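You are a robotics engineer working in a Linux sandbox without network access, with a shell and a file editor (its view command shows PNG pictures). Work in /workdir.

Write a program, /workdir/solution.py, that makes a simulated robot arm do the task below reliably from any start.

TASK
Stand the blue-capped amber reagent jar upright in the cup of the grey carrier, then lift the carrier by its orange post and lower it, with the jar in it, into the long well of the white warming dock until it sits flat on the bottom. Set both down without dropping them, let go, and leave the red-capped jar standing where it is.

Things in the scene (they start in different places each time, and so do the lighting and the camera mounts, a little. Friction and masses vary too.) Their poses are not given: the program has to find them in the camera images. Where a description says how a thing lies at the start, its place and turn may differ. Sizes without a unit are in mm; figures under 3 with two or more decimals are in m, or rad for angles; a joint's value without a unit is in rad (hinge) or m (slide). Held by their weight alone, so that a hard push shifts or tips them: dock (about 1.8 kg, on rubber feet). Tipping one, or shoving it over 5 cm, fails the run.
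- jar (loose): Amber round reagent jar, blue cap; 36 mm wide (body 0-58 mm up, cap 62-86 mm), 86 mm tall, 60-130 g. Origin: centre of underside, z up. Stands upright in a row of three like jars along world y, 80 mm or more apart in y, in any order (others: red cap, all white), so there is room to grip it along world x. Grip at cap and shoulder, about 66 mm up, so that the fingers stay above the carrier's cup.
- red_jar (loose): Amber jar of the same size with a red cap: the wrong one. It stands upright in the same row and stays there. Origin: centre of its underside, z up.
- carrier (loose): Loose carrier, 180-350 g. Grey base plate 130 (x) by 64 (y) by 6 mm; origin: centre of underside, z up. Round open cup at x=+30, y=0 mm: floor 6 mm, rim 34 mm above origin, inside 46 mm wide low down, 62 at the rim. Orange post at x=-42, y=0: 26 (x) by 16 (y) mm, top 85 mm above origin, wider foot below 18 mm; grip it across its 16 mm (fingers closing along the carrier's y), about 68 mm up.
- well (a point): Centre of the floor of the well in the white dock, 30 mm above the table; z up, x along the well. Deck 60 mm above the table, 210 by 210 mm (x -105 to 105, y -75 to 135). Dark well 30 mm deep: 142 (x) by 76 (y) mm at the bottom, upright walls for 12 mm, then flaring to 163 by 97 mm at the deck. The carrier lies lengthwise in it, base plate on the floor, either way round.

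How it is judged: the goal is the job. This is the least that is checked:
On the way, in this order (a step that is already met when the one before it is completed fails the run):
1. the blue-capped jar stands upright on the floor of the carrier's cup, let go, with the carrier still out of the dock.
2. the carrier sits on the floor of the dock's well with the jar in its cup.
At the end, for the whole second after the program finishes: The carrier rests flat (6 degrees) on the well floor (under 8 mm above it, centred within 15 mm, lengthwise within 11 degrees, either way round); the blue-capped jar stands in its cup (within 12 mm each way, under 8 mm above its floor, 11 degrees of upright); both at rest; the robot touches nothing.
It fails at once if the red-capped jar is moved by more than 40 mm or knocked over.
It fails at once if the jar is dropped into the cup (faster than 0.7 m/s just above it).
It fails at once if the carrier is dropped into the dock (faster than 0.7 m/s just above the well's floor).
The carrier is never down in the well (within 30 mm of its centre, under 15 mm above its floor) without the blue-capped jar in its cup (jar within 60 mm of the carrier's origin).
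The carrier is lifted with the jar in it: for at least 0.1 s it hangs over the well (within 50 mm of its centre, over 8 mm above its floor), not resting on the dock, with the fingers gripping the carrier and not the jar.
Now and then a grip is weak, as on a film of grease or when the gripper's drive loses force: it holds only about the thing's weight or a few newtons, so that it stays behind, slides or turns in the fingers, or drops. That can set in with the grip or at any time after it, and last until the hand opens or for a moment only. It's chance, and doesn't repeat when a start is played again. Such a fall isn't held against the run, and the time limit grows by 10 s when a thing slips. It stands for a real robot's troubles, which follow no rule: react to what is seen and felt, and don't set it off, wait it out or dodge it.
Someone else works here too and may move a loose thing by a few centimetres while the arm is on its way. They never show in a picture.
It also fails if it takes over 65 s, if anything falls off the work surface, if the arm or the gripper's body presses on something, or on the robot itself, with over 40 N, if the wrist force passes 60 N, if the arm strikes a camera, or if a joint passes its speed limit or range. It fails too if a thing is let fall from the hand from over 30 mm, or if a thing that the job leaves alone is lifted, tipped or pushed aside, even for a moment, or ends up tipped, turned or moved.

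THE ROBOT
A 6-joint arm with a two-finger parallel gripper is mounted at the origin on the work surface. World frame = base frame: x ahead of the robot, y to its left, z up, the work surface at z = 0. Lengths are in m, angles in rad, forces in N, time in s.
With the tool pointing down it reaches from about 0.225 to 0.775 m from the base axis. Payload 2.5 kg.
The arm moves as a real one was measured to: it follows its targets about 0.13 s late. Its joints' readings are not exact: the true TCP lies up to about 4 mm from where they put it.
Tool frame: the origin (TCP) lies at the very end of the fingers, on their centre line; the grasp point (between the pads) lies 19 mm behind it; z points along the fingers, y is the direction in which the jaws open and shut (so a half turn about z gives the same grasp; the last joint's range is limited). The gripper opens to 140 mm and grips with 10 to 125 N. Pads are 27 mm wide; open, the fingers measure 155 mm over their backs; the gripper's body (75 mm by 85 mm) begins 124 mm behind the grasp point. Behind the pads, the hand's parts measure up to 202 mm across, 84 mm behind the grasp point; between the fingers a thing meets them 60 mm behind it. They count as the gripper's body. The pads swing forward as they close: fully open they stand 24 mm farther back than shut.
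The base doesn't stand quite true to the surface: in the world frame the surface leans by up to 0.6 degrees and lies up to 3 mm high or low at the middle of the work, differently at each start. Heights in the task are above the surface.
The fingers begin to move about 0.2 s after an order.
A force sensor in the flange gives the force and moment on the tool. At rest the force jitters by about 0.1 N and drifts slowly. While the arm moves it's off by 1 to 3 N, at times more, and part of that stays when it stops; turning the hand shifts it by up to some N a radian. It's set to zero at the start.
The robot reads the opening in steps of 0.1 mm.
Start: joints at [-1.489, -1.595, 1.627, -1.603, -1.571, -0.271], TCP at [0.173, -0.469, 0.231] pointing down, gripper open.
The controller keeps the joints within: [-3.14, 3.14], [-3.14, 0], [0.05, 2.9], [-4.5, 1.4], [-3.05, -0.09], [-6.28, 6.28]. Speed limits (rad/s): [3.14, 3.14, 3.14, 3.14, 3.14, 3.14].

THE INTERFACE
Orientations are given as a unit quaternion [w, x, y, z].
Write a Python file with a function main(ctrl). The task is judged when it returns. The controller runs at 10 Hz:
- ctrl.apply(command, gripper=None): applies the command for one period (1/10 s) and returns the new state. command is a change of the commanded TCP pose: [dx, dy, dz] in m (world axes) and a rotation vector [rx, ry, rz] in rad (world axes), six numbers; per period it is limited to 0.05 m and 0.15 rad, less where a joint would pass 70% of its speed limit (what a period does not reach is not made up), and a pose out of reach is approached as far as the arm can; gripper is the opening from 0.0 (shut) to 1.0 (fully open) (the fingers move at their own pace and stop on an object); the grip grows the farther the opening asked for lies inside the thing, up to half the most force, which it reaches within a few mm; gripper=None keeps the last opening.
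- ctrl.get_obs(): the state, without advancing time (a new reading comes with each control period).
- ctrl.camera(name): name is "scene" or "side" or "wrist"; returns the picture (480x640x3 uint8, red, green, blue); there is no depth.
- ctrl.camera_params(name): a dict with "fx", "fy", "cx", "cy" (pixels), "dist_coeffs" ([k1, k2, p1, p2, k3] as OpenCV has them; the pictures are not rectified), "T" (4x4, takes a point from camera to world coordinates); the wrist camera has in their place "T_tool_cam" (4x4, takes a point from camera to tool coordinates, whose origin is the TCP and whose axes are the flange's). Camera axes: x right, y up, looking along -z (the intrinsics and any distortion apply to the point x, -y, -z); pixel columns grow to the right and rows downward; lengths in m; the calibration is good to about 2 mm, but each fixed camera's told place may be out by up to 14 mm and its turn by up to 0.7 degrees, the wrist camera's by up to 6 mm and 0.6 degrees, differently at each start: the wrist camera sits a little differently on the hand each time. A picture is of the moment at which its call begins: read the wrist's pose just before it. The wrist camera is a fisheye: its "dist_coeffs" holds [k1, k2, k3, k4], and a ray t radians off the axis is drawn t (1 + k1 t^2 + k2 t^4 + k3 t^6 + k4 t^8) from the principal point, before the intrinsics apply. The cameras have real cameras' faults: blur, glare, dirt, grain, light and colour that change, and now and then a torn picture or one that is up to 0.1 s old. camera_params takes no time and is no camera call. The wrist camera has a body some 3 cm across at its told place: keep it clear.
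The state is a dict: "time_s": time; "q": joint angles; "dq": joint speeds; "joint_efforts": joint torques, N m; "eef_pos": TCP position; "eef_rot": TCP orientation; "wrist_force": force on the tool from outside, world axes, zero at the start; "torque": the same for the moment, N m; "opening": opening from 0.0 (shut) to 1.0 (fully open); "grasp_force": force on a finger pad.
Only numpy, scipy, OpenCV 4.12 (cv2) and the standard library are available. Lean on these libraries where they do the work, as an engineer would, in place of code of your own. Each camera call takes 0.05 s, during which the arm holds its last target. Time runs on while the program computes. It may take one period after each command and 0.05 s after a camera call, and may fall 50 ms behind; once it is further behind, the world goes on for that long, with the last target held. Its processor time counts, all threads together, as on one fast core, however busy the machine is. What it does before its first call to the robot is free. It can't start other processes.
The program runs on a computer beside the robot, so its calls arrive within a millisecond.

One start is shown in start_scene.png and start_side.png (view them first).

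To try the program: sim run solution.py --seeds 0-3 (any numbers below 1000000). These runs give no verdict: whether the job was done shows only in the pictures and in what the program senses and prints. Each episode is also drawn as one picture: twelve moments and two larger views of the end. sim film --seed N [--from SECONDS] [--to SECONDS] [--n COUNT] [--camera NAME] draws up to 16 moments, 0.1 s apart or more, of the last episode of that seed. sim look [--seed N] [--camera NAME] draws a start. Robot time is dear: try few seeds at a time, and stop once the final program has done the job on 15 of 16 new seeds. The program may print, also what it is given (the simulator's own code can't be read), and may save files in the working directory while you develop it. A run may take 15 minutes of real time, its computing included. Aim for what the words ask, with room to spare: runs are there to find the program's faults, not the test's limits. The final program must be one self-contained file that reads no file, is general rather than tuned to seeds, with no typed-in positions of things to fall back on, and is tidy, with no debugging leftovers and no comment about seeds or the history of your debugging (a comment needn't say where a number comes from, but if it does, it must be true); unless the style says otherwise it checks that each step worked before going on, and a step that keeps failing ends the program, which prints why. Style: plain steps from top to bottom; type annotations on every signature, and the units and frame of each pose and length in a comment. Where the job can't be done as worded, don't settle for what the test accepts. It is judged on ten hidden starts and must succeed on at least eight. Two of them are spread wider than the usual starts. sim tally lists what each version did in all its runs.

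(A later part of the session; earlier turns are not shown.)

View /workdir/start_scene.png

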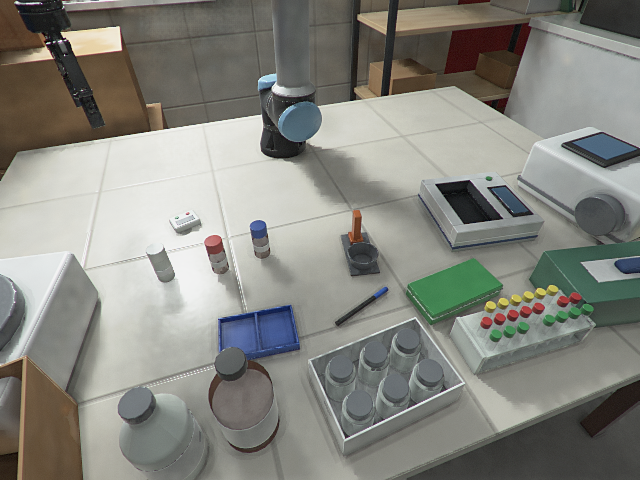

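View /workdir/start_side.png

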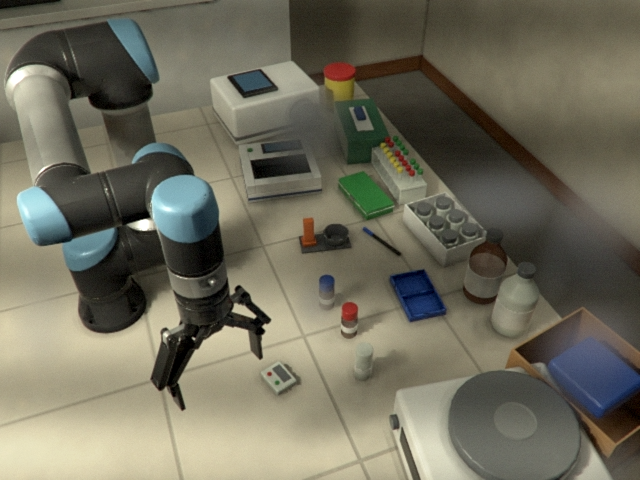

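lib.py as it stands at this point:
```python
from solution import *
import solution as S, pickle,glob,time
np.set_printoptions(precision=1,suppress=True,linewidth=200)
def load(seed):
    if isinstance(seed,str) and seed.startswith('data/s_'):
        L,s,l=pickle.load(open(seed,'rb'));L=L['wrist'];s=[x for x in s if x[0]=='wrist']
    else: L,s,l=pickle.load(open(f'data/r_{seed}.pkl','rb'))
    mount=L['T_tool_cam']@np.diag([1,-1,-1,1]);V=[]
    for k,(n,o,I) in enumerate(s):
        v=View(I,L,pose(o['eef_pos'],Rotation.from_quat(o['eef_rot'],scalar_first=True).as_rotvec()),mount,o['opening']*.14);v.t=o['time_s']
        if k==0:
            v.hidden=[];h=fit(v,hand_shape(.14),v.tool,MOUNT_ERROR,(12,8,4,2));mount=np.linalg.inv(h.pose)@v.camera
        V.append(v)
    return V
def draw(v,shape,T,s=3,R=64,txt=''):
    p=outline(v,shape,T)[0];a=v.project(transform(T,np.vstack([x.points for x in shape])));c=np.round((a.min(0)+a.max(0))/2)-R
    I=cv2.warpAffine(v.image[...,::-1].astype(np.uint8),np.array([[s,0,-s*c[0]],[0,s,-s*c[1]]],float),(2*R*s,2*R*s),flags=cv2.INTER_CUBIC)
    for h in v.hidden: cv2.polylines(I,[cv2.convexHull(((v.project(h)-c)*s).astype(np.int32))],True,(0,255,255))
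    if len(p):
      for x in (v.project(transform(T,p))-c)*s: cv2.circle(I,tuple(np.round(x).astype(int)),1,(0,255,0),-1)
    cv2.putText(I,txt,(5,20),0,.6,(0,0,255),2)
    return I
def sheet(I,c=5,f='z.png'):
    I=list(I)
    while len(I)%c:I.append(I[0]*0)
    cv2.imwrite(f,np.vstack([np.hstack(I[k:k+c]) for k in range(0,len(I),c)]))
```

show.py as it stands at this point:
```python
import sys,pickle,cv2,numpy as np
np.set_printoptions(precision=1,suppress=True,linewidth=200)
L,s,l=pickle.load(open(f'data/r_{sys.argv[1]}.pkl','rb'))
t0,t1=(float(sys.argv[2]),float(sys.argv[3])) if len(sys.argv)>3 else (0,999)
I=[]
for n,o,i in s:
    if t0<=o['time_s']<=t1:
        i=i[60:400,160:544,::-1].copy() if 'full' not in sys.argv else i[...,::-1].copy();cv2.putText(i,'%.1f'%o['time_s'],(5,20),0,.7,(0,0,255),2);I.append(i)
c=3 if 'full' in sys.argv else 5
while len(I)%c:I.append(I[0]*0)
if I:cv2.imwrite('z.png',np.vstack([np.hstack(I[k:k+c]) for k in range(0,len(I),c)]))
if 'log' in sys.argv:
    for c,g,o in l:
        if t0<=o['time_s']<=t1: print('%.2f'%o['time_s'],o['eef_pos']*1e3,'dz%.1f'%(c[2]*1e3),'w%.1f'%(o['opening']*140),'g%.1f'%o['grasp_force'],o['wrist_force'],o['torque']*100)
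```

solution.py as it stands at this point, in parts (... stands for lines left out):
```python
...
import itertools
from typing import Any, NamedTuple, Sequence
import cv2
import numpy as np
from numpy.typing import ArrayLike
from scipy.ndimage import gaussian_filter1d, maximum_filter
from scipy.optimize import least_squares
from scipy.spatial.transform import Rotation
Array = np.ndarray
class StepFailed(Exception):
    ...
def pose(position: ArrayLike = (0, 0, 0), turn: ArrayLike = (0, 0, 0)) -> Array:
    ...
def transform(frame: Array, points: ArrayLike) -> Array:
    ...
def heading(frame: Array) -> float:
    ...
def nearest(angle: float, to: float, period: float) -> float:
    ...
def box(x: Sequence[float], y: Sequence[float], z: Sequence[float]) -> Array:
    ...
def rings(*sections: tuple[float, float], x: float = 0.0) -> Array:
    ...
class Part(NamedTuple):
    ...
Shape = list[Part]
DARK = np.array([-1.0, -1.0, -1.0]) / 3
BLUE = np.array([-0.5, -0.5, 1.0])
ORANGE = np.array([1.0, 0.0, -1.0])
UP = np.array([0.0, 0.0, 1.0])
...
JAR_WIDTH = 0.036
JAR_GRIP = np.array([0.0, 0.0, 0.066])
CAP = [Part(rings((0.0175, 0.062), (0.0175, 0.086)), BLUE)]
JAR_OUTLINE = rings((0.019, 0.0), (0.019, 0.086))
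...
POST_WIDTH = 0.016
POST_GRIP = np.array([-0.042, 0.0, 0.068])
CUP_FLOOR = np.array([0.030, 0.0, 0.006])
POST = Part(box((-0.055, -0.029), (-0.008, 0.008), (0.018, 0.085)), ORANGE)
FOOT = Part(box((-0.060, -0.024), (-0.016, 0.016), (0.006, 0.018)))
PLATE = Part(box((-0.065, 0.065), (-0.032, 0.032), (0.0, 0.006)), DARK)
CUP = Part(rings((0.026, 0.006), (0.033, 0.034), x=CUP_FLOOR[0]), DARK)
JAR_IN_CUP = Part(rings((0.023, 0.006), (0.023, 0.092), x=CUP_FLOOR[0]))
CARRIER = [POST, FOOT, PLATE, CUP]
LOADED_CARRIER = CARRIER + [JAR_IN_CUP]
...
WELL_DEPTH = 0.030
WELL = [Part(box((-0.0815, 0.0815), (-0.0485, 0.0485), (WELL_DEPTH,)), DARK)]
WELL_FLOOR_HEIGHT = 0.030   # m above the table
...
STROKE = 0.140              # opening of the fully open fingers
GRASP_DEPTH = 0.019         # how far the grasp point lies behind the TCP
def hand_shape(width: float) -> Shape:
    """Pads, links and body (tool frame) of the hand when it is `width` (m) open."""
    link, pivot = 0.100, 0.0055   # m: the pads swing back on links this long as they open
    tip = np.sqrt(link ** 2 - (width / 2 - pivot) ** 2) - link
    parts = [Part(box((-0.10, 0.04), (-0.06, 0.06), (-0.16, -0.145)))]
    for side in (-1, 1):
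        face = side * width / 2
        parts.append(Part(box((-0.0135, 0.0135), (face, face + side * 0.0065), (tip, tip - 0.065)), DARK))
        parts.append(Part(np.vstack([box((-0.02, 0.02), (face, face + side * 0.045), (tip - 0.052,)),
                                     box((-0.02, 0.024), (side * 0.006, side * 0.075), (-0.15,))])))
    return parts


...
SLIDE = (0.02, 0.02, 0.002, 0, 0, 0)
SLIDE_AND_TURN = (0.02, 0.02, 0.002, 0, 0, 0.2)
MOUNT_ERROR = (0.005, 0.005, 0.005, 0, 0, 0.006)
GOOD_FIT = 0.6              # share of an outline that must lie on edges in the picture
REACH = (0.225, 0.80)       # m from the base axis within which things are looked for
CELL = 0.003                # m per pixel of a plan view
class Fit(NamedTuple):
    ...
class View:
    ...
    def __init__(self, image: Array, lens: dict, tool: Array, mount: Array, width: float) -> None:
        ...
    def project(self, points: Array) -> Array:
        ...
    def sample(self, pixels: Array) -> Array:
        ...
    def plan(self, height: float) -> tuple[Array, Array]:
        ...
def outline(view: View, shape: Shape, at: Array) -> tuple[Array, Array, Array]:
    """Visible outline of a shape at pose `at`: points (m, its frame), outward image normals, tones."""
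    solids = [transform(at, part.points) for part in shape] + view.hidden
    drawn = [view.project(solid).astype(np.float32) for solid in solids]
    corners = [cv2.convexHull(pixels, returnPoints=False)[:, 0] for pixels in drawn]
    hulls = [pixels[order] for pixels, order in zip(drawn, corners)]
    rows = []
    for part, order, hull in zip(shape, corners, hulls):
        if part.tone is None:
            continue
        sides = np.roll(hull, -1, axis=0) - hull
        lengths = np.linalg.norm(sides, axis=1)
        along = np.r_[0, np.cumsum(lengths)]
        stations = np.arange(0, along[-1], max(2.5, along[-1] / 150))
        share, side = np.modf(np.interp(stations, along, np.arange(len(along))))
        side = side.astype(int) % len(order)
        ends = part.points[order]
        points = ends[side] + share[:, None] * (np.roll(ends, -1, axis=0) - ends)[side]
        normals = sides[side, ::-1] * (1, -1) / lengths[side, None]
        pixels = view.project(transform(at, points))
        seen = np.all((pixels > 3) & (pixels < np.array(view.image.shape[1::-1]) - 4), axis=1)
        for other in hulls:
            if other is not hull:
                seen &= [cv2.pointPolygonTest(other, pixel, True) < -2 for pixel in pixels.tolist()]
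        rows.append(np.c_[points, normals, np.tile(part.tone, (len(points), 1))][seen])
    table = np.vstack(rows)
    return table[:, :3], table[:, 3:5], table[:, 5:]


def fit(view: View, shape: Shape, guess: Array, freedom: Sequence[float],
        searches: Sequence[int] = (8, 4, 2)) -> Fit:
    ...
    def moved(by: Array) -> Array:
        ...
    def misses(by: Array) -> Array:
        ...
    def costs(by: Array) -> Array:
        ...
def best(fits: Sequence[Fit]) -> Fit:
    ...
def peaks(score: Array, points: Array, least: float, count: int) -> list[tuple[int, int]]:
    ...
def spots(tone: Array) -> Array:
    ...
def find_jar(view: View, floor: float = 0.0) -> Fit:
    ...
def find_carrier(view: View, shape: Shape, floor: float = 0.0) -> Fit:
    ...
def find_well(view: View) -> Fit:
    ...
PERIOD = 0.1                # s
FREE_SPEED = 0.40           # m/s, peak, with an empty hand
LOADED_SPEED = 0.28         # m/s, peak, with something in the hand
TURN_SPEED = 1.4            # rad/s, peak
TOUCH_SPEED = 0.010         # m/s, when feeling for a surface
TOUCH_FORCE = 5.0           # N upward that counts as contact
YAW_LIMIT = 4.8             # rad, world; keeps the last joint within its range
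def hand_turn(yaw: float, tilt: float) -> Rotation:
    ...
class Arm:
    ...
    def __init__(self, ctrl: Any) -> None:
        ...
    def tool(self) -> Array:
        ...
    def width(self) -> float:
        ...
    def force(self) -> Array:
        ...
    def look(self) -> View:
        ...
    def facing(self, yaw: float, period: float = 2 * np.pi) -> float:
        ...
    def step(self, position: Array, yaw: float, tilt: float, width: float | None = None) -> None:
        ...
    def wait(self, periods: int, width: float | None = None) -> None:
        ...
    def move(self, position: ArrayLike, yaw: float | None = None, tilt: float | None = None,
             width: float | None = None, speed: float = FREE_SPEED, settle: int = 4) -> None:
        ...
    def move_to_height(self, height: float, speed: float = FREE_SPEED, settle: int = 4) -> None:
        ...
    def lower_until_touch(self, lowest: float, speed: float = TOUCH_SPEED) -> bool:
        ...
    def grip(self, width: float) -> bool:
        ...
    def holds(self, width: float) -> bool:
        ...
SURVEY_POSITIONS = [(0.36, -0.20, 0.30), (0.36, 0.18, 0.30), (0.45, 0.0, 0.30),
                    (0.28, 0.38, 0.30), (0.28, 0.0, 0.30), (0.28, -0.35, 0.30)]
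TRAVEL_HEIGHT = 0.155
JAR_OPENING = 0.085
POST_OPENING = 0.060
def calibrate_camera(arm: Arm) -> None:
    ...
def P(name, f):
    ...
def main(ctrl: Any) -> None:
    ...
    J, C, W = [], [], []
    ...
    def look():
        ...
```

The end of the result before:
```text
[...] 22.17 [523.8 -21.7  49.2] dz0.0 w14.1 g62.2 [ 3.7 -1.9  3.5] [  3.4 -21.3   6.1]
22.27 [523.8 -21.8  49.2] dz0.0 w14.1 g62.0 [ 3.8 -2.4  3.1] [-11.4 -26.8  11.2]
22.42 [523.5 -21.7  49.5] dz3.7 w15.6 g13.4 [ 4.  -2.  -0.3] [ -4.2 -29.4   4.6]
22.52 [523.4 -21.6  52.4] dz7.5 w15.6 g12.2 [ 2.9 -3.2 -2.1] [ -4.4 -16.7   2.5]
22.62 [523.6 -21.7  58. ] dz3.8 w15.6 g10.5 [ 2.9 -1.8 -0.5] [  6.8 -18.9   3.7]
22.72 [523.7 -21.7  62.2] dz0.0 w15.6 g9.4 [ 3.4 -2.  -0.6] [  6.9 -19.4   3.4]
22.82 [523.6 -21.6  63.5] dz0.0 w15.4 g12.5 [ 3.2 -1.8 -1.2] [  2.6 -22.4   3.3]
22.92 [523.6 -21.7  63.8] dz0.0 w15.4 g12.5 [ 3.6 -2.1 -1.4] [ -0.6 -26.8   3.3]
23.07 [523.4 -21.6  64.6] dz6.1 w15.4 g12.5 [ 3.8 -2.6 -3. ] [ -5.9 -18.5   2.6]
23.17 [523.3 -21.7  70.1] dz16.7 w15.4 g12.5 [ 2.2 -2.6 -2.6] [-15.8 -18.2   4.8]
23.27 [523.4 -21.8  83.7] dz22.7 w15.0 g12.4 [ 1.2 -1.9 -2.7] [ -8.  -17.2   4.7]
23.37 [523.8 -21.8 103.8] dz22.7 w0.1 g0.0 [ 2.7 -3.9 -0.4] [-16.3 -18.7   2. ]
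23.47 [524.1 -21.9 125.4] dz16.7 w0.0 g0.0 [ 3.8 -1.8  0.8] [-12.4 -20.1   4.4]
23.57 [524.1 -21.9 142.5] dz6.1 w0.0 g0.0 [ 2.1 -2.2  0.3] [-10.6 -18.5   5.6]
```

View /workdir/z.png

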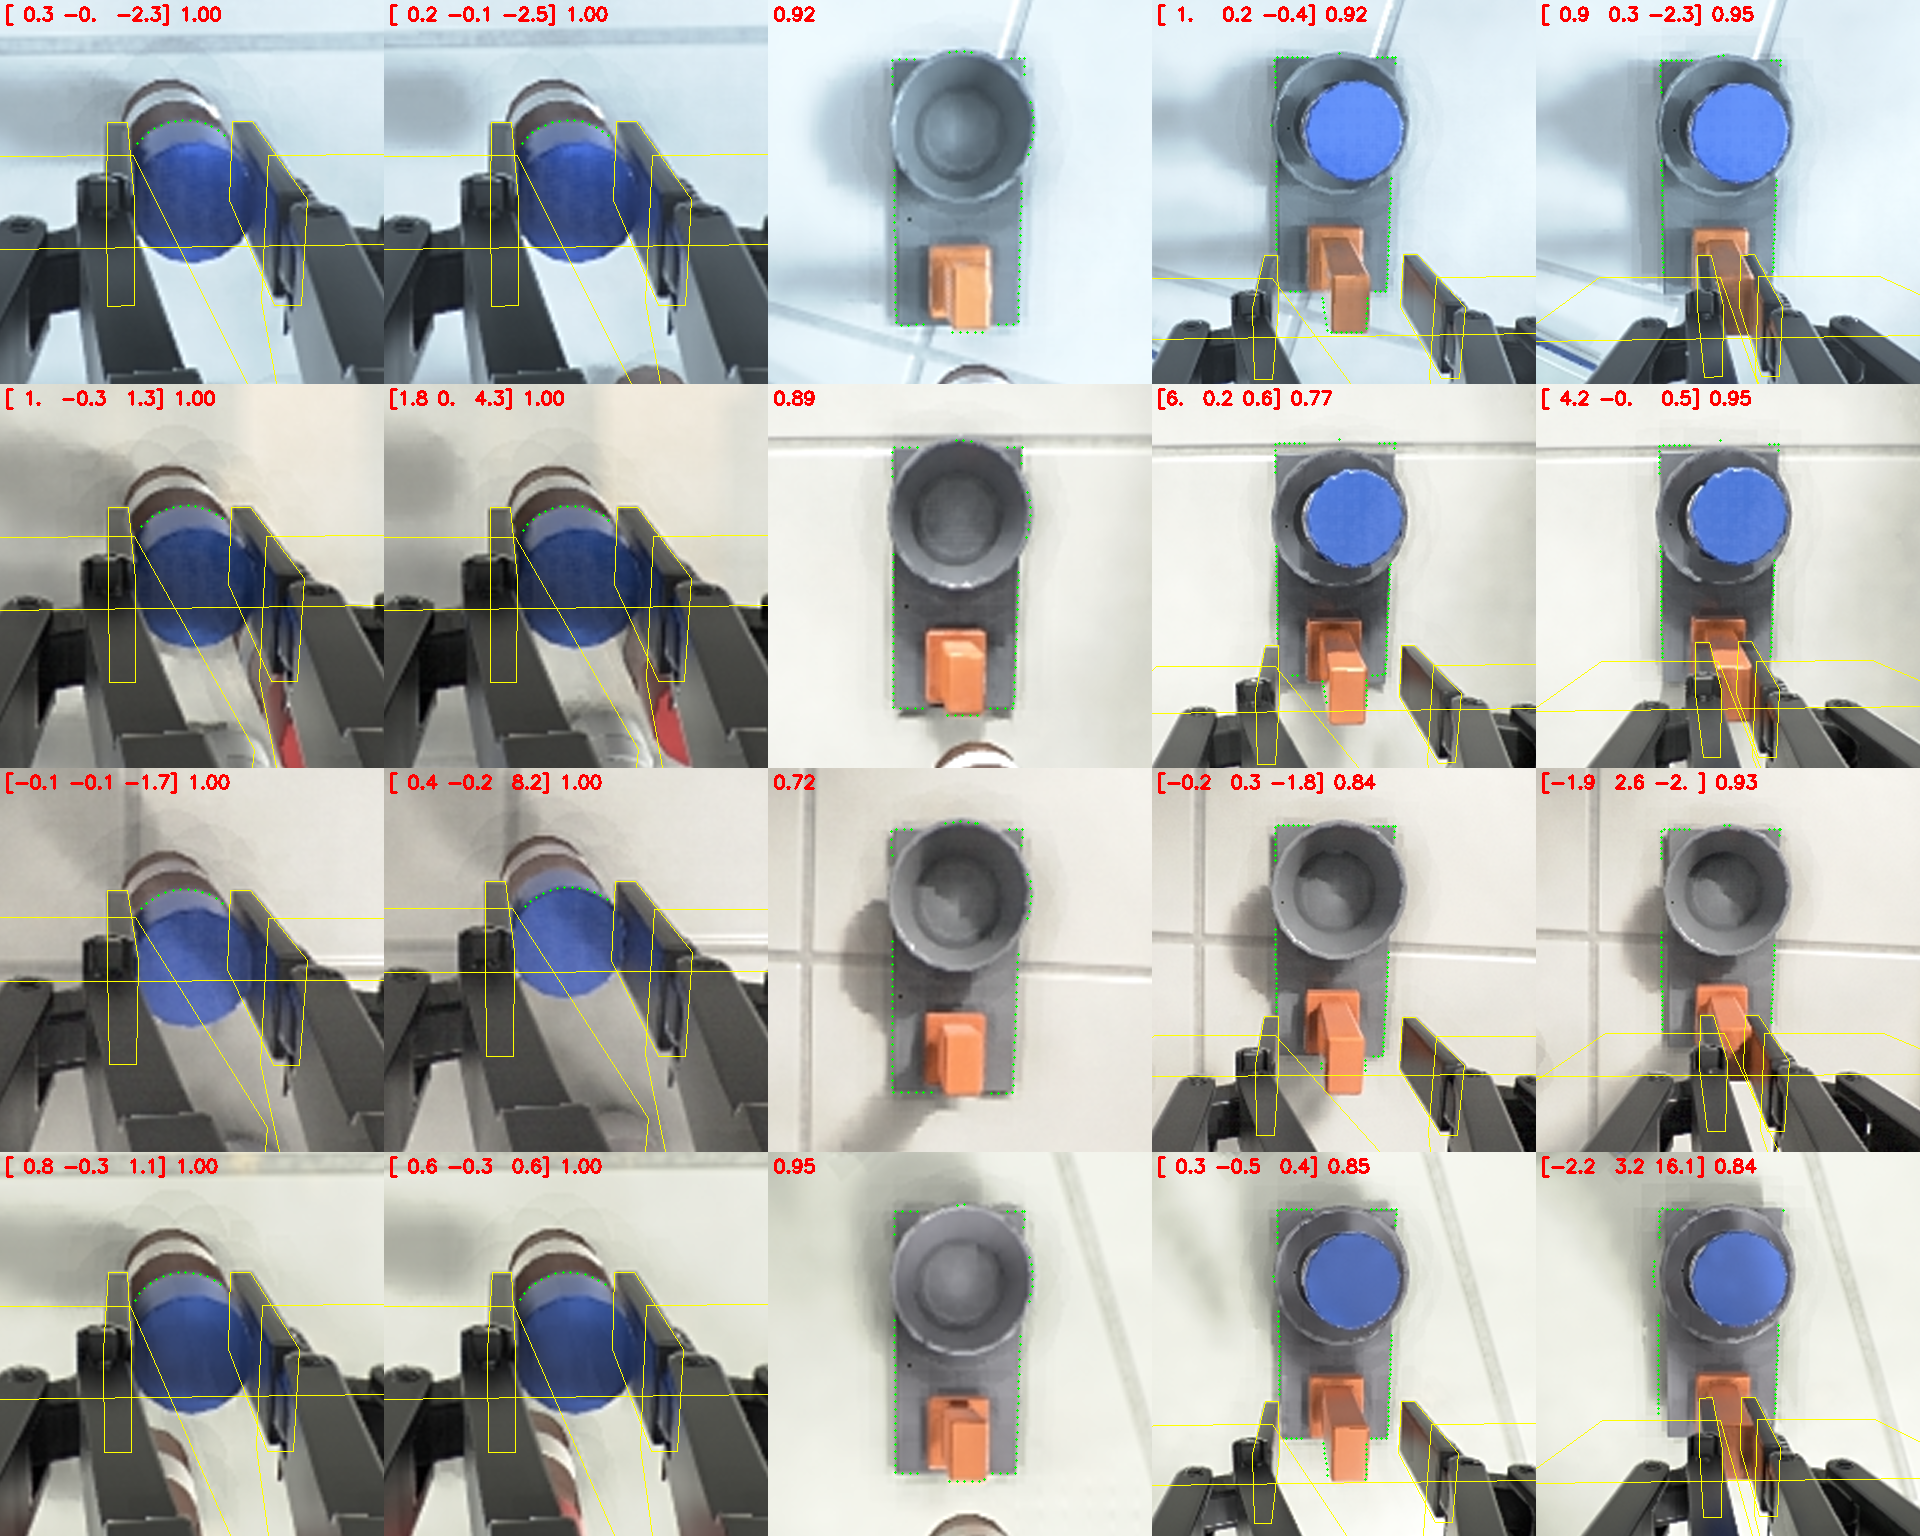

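```bash
cd /workdir; python3 - <<'E'
s=open('solution.py').read()
s=s.replace("""        for other in hulls:
            if other is not hull:
""","""        for rank, other in enumerate(hulls):
            behind = index < rank < len(shape) and shape[rank].tone is not part.tone
            if rank != index and not behind:
""").replace("for part, order, hull in zip(shape, corners, hulls):","for index, (part, order, hull) in enumerate(zip(shape, corners, hulls)):")
a=s.index("    parts = [Part(box((-0.10, 0.04)");b=s.index("    return parts\n")
s=s[:a]+"""    parts = [Part(box((-0.10, 0.02), (-0.06, 0.06), (-0.16, -0.145)))]
    for side in (-1, 1):
        face = side * width / 2
        knuckle = box((-0.012, 0.02), (face + side * 0.005, face + side * 0.045), (tip - 0.055,))
        root = box((-0.012, 0.024), (side * 0.012, side * 0.075), (-0.15,))
        pad = box((-0.0135, 0.0135), (face, face + side * 0.0065), (tip, tip - 0.065))
        parts += [Part(np.vstack([knuckle, root])), Part(pad, DARK)]
"""+s[b:]
open('solution.py','w').write(s)
E
cat > t4.py <<'E'
from lib import *
from scipy.optimize import minimize
def model(p):
    return [Part(box((-.042-p[0],-.042+p[0]),(-p[1],p[1]),(.018,p[2])),ORANGE),Part(box((-.042-p[3],-.042+p[4]),(-p[5],p[5]),(.006,.018)),ORANGE),Part(rings((.026,.006),(p[6],.034),x=.03),DARK),PLATE]
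p=np.array([.013,.008,.085,.017,.017,.015,.033])
D=[]
for s in range(1,12):
    V=load(s)
    for k in (1,2,7,10,11):
        ex=[JAR_IN_CUP] if k>9 else []
        f=find_carrier(V[k],ex+model(p));D.append([V[k],f.pose,ex,f.quality])
print(np.round([d[3]*100 for d in D]).reshape(-1,5).T)
for it in range(2):
  for i in range(7):
    r=[]
    ds=np.linspace(-1,1,9)*(.008 if i==2 else .003)/(it+1)
    for d in ds:
        q=p.copy();q[i]+=d;tot=0
        for v,T,ex,_ in D:
            P_,n,t=outline(v,ex+model(q),T);px=v.project(transform(T,P_));c=v.sample(px[:,None]+np.array([-.7,.7])[:,None]*n[:,None]);g=((c[:,0]-c[:,1])*t).sum(1);m=(t[:,0]>0)==(i<6);tot+=g[m].mean()
        r.append(tot/len(D))
    p[i]+=ds[np.argmax(r)]
  print(p*1e3)
  for d in D: f=fit(d[0],d[2]+model(p),d[1],SLIDE_AND_TURN,(3,2));d[1]=f.pose;d[3]=f.quality
print(np.round([d[3]*100 for d in D]).reshape(-1,5).T)
D.sort(key=lambda d:d[3])
I=[draw(d[0],d[2]+model(p),d[1],txt='%.2f'%d[3]) for d in D[:10]]
for s in (1,2,3,6,8):
    V=load(s);f=find_jar(V[2]);I.append(draw(V[2],CAP+[Part(rings((.018,.040),(.018,.058)),DARK),Part(rings((.018,.016),(.018,.040))),Part(rings((.018,.0),(.018,.016)),DARK)],f.pose,6,32))
sheet(I)
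E
python3 t4.py
```

View /workdir/z.png

```text
[[88. 92. 92. 92. 79. 24. 87. 75. 88. 91. 85.]
 [97. 88. 92. 89. 96. 90. 91. 73. 87. 95. 91.]
 [86. 91. 90. 92. 83.  0. 93. 82. 88. 95. 95.]
 [94. 94. 94. 96. 80. 67. 88. 75. 93. 97. 87.]
 [86. 87. 86. 89. 86. 93. 86. 83. 87. 83. 81.]]
Traceback (most recent call last):
  File "/workdir/t4.py", line 20, in <module>
    P_,n,t=outline(v,ex+model(q),T);px=v.project(transform(T,P_));c=v.sample(px[:,None]+np.array([-.7,.7])[:,None]*n[:,None]);g=((c[:,0]-c[:,1])*t).sum(1);m=(t[:,0]>0)==(i<6);tot+=g[m].mean()
                                       ~~~~~~~~~^^^^^^^^^^^^^^^^^
  File "/workdir/solution.py", line 150, in project
    return cv2.fisheye.distortPoints(flat[None], self.matrix, self.distortion)[0]
           ~~~~~~~~~~~~~~~~~~~~~~~~~~~~~~~~~~~~~~~~~~~~~~~~~~~~~~~~~~~~~~~~~~~^^^
TypeError: 'NoneType' object is not subscriptable
```

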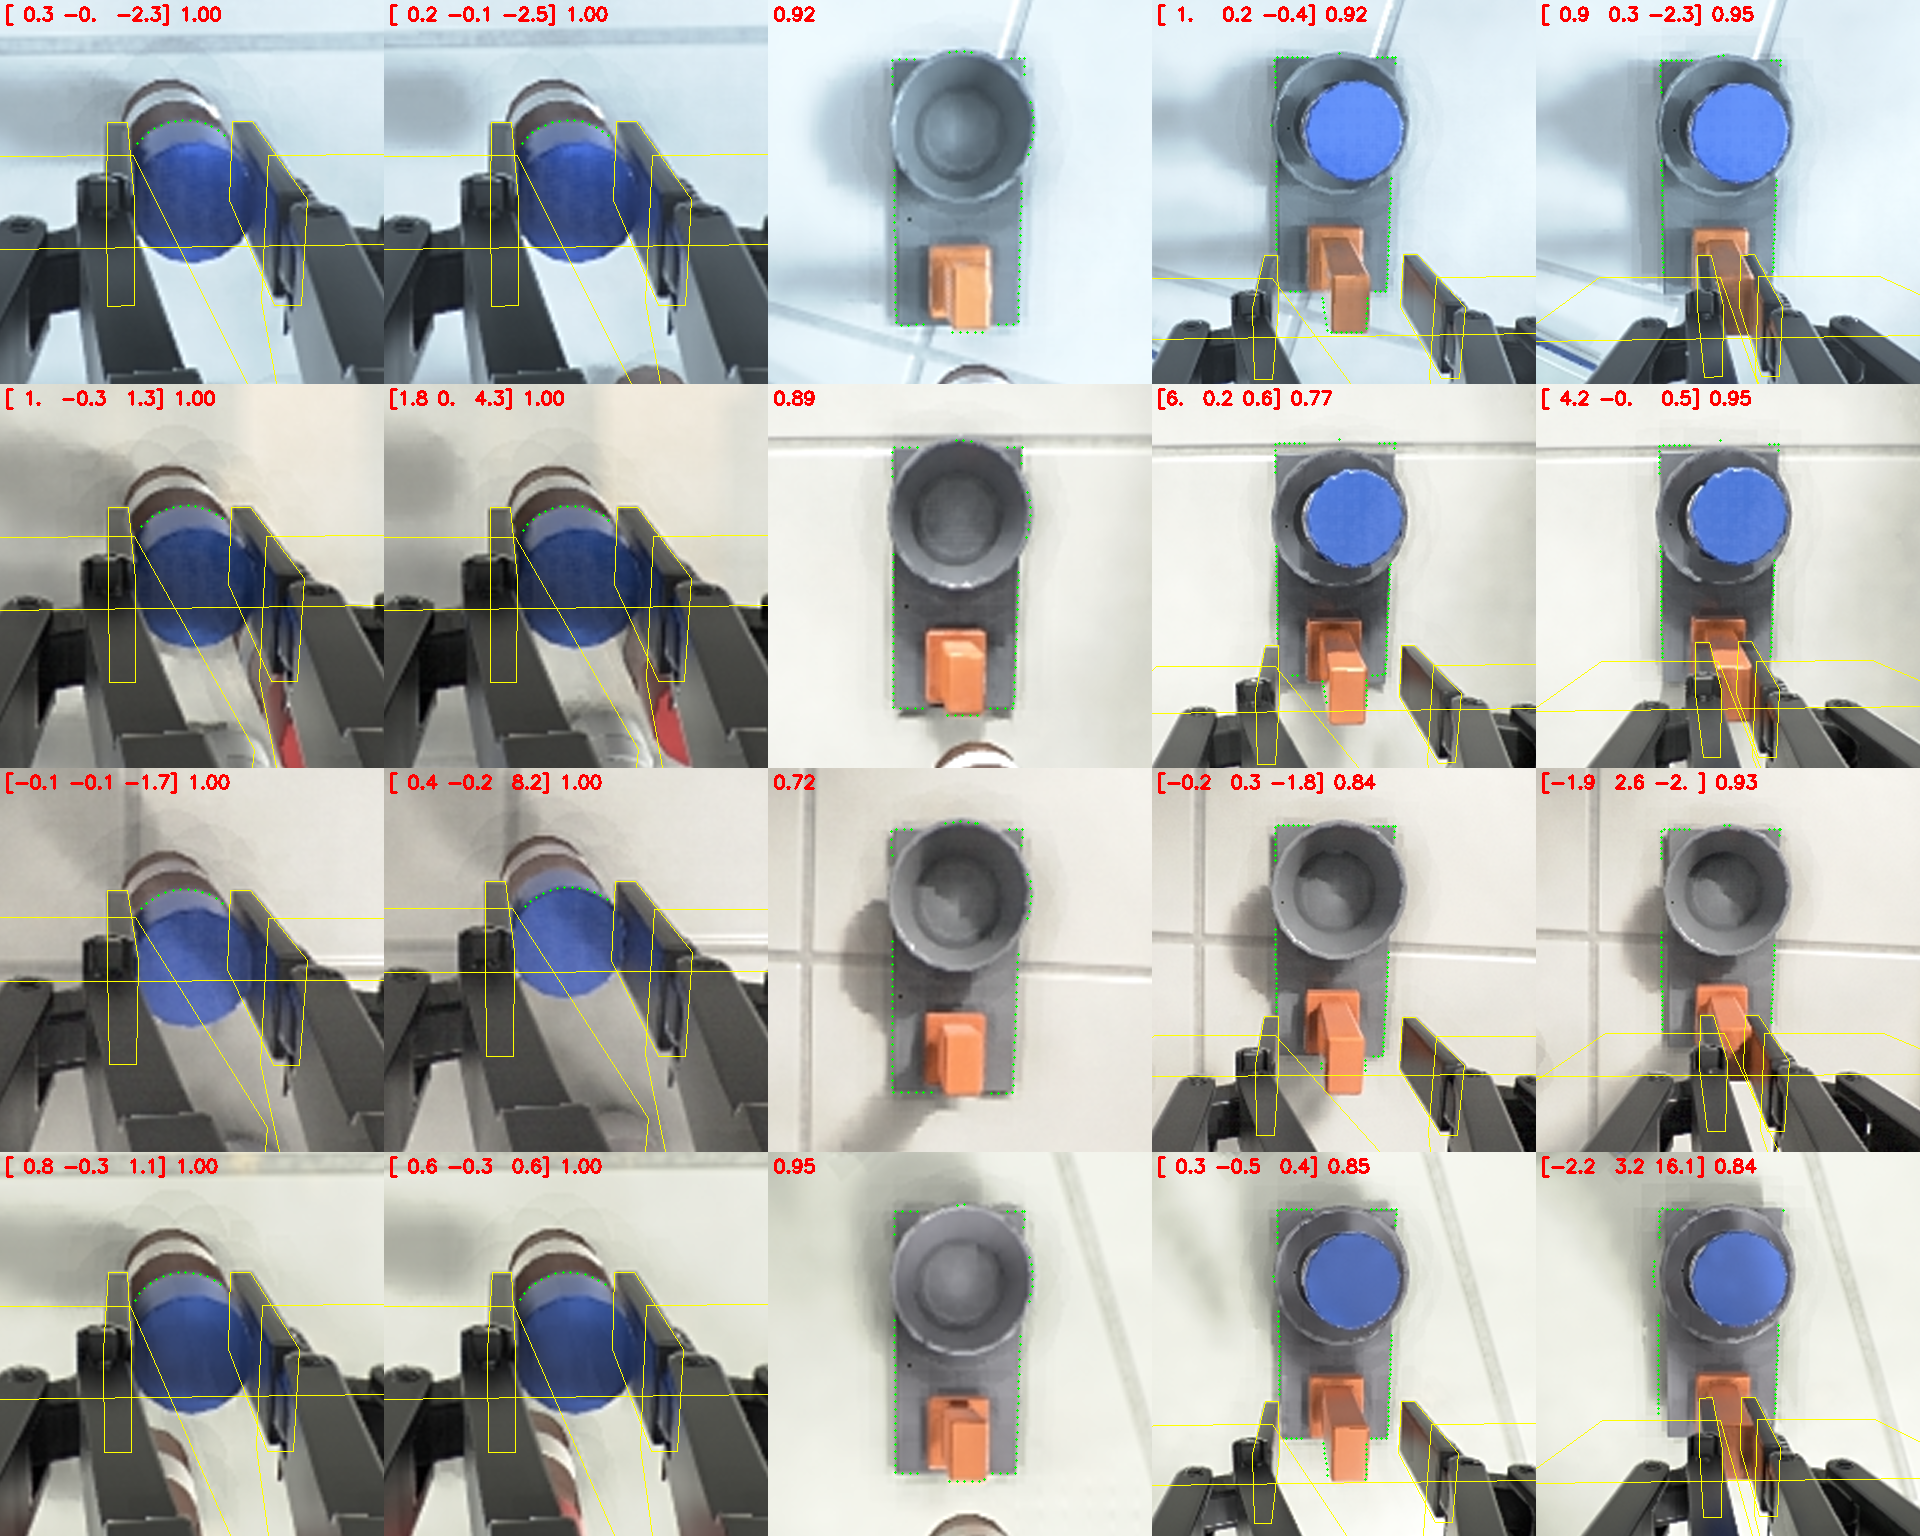

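```bash
cd /workdir; python3 show.py 6 0 22; cp z.png z2.png; sed -i 's/^for it in range(2):/D=[d for d in D if d[3]>.5]\nfor it in range(2):/' t4.py; python3 t4.py
```

View /workdir/z2.png

View /workdir/z.png

```text
[[88. 92. 92. 92. 79. 24. 87. 75. 88. 91. 85.]
 [97. 88. 92. 89. 96. 90. 91. 73. 87. 95. 91.]
 [86. 91. 90. 92. 83.  0. 93. 82. 88. 95. 95.]
 [94. 94. 94. 96. 80. 67. 88. 75. 93. 97. 87.]
 [86. 87. 86. 89. 86. 93. 86. 83. 87. 83. 81.]]
[12.2  7.2 85.  17.8 16.2 14.2 32.2]
[12.2  7.2 85.  17.4 16.6 14.6 32.2]
Traceback (most recent call last):
  File "/workdir/t4.py", line 26, in <module>
    print(np.round([d[3]*100 for d in D]).reshape(-1,5).T)
          ~~~~~~~~~~~~~~~~~~~~~~~~~~~~~~~~~~~~~~~^^^^^^
ValueError: cannot reshape array of size 53 into shape (5)
```

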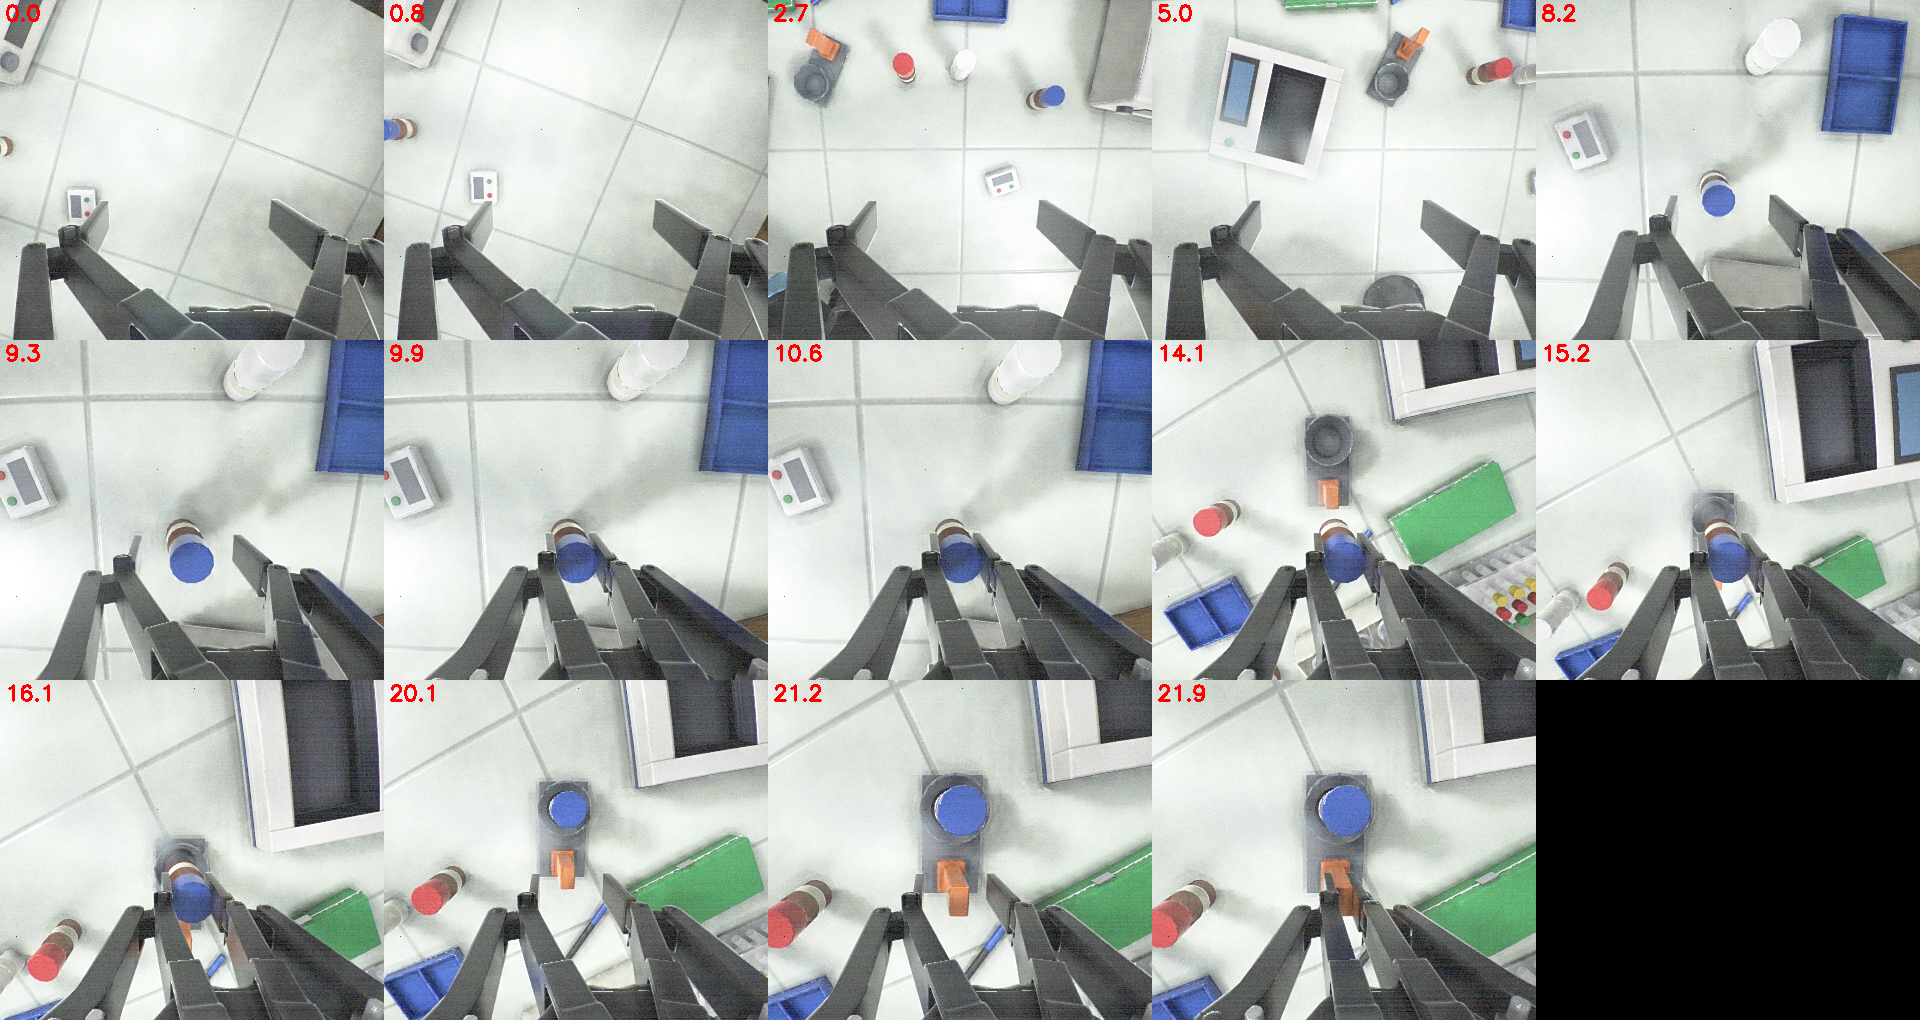

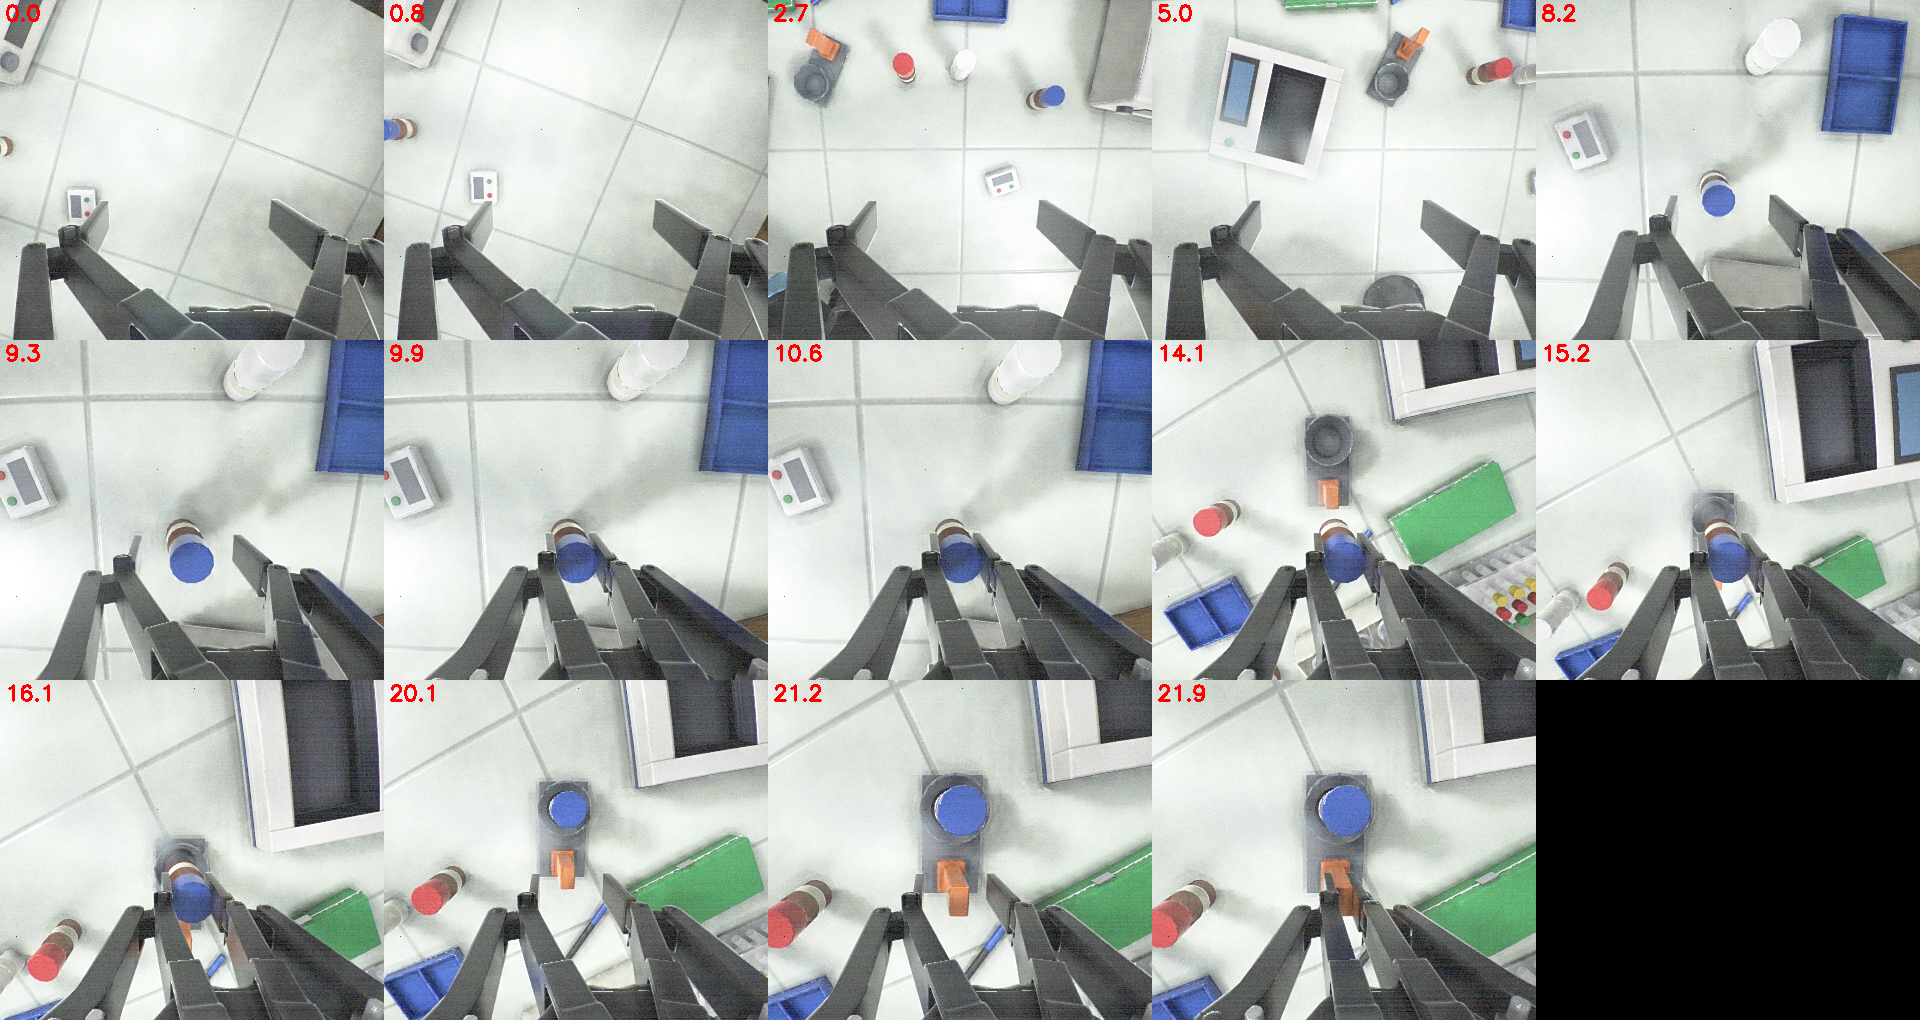

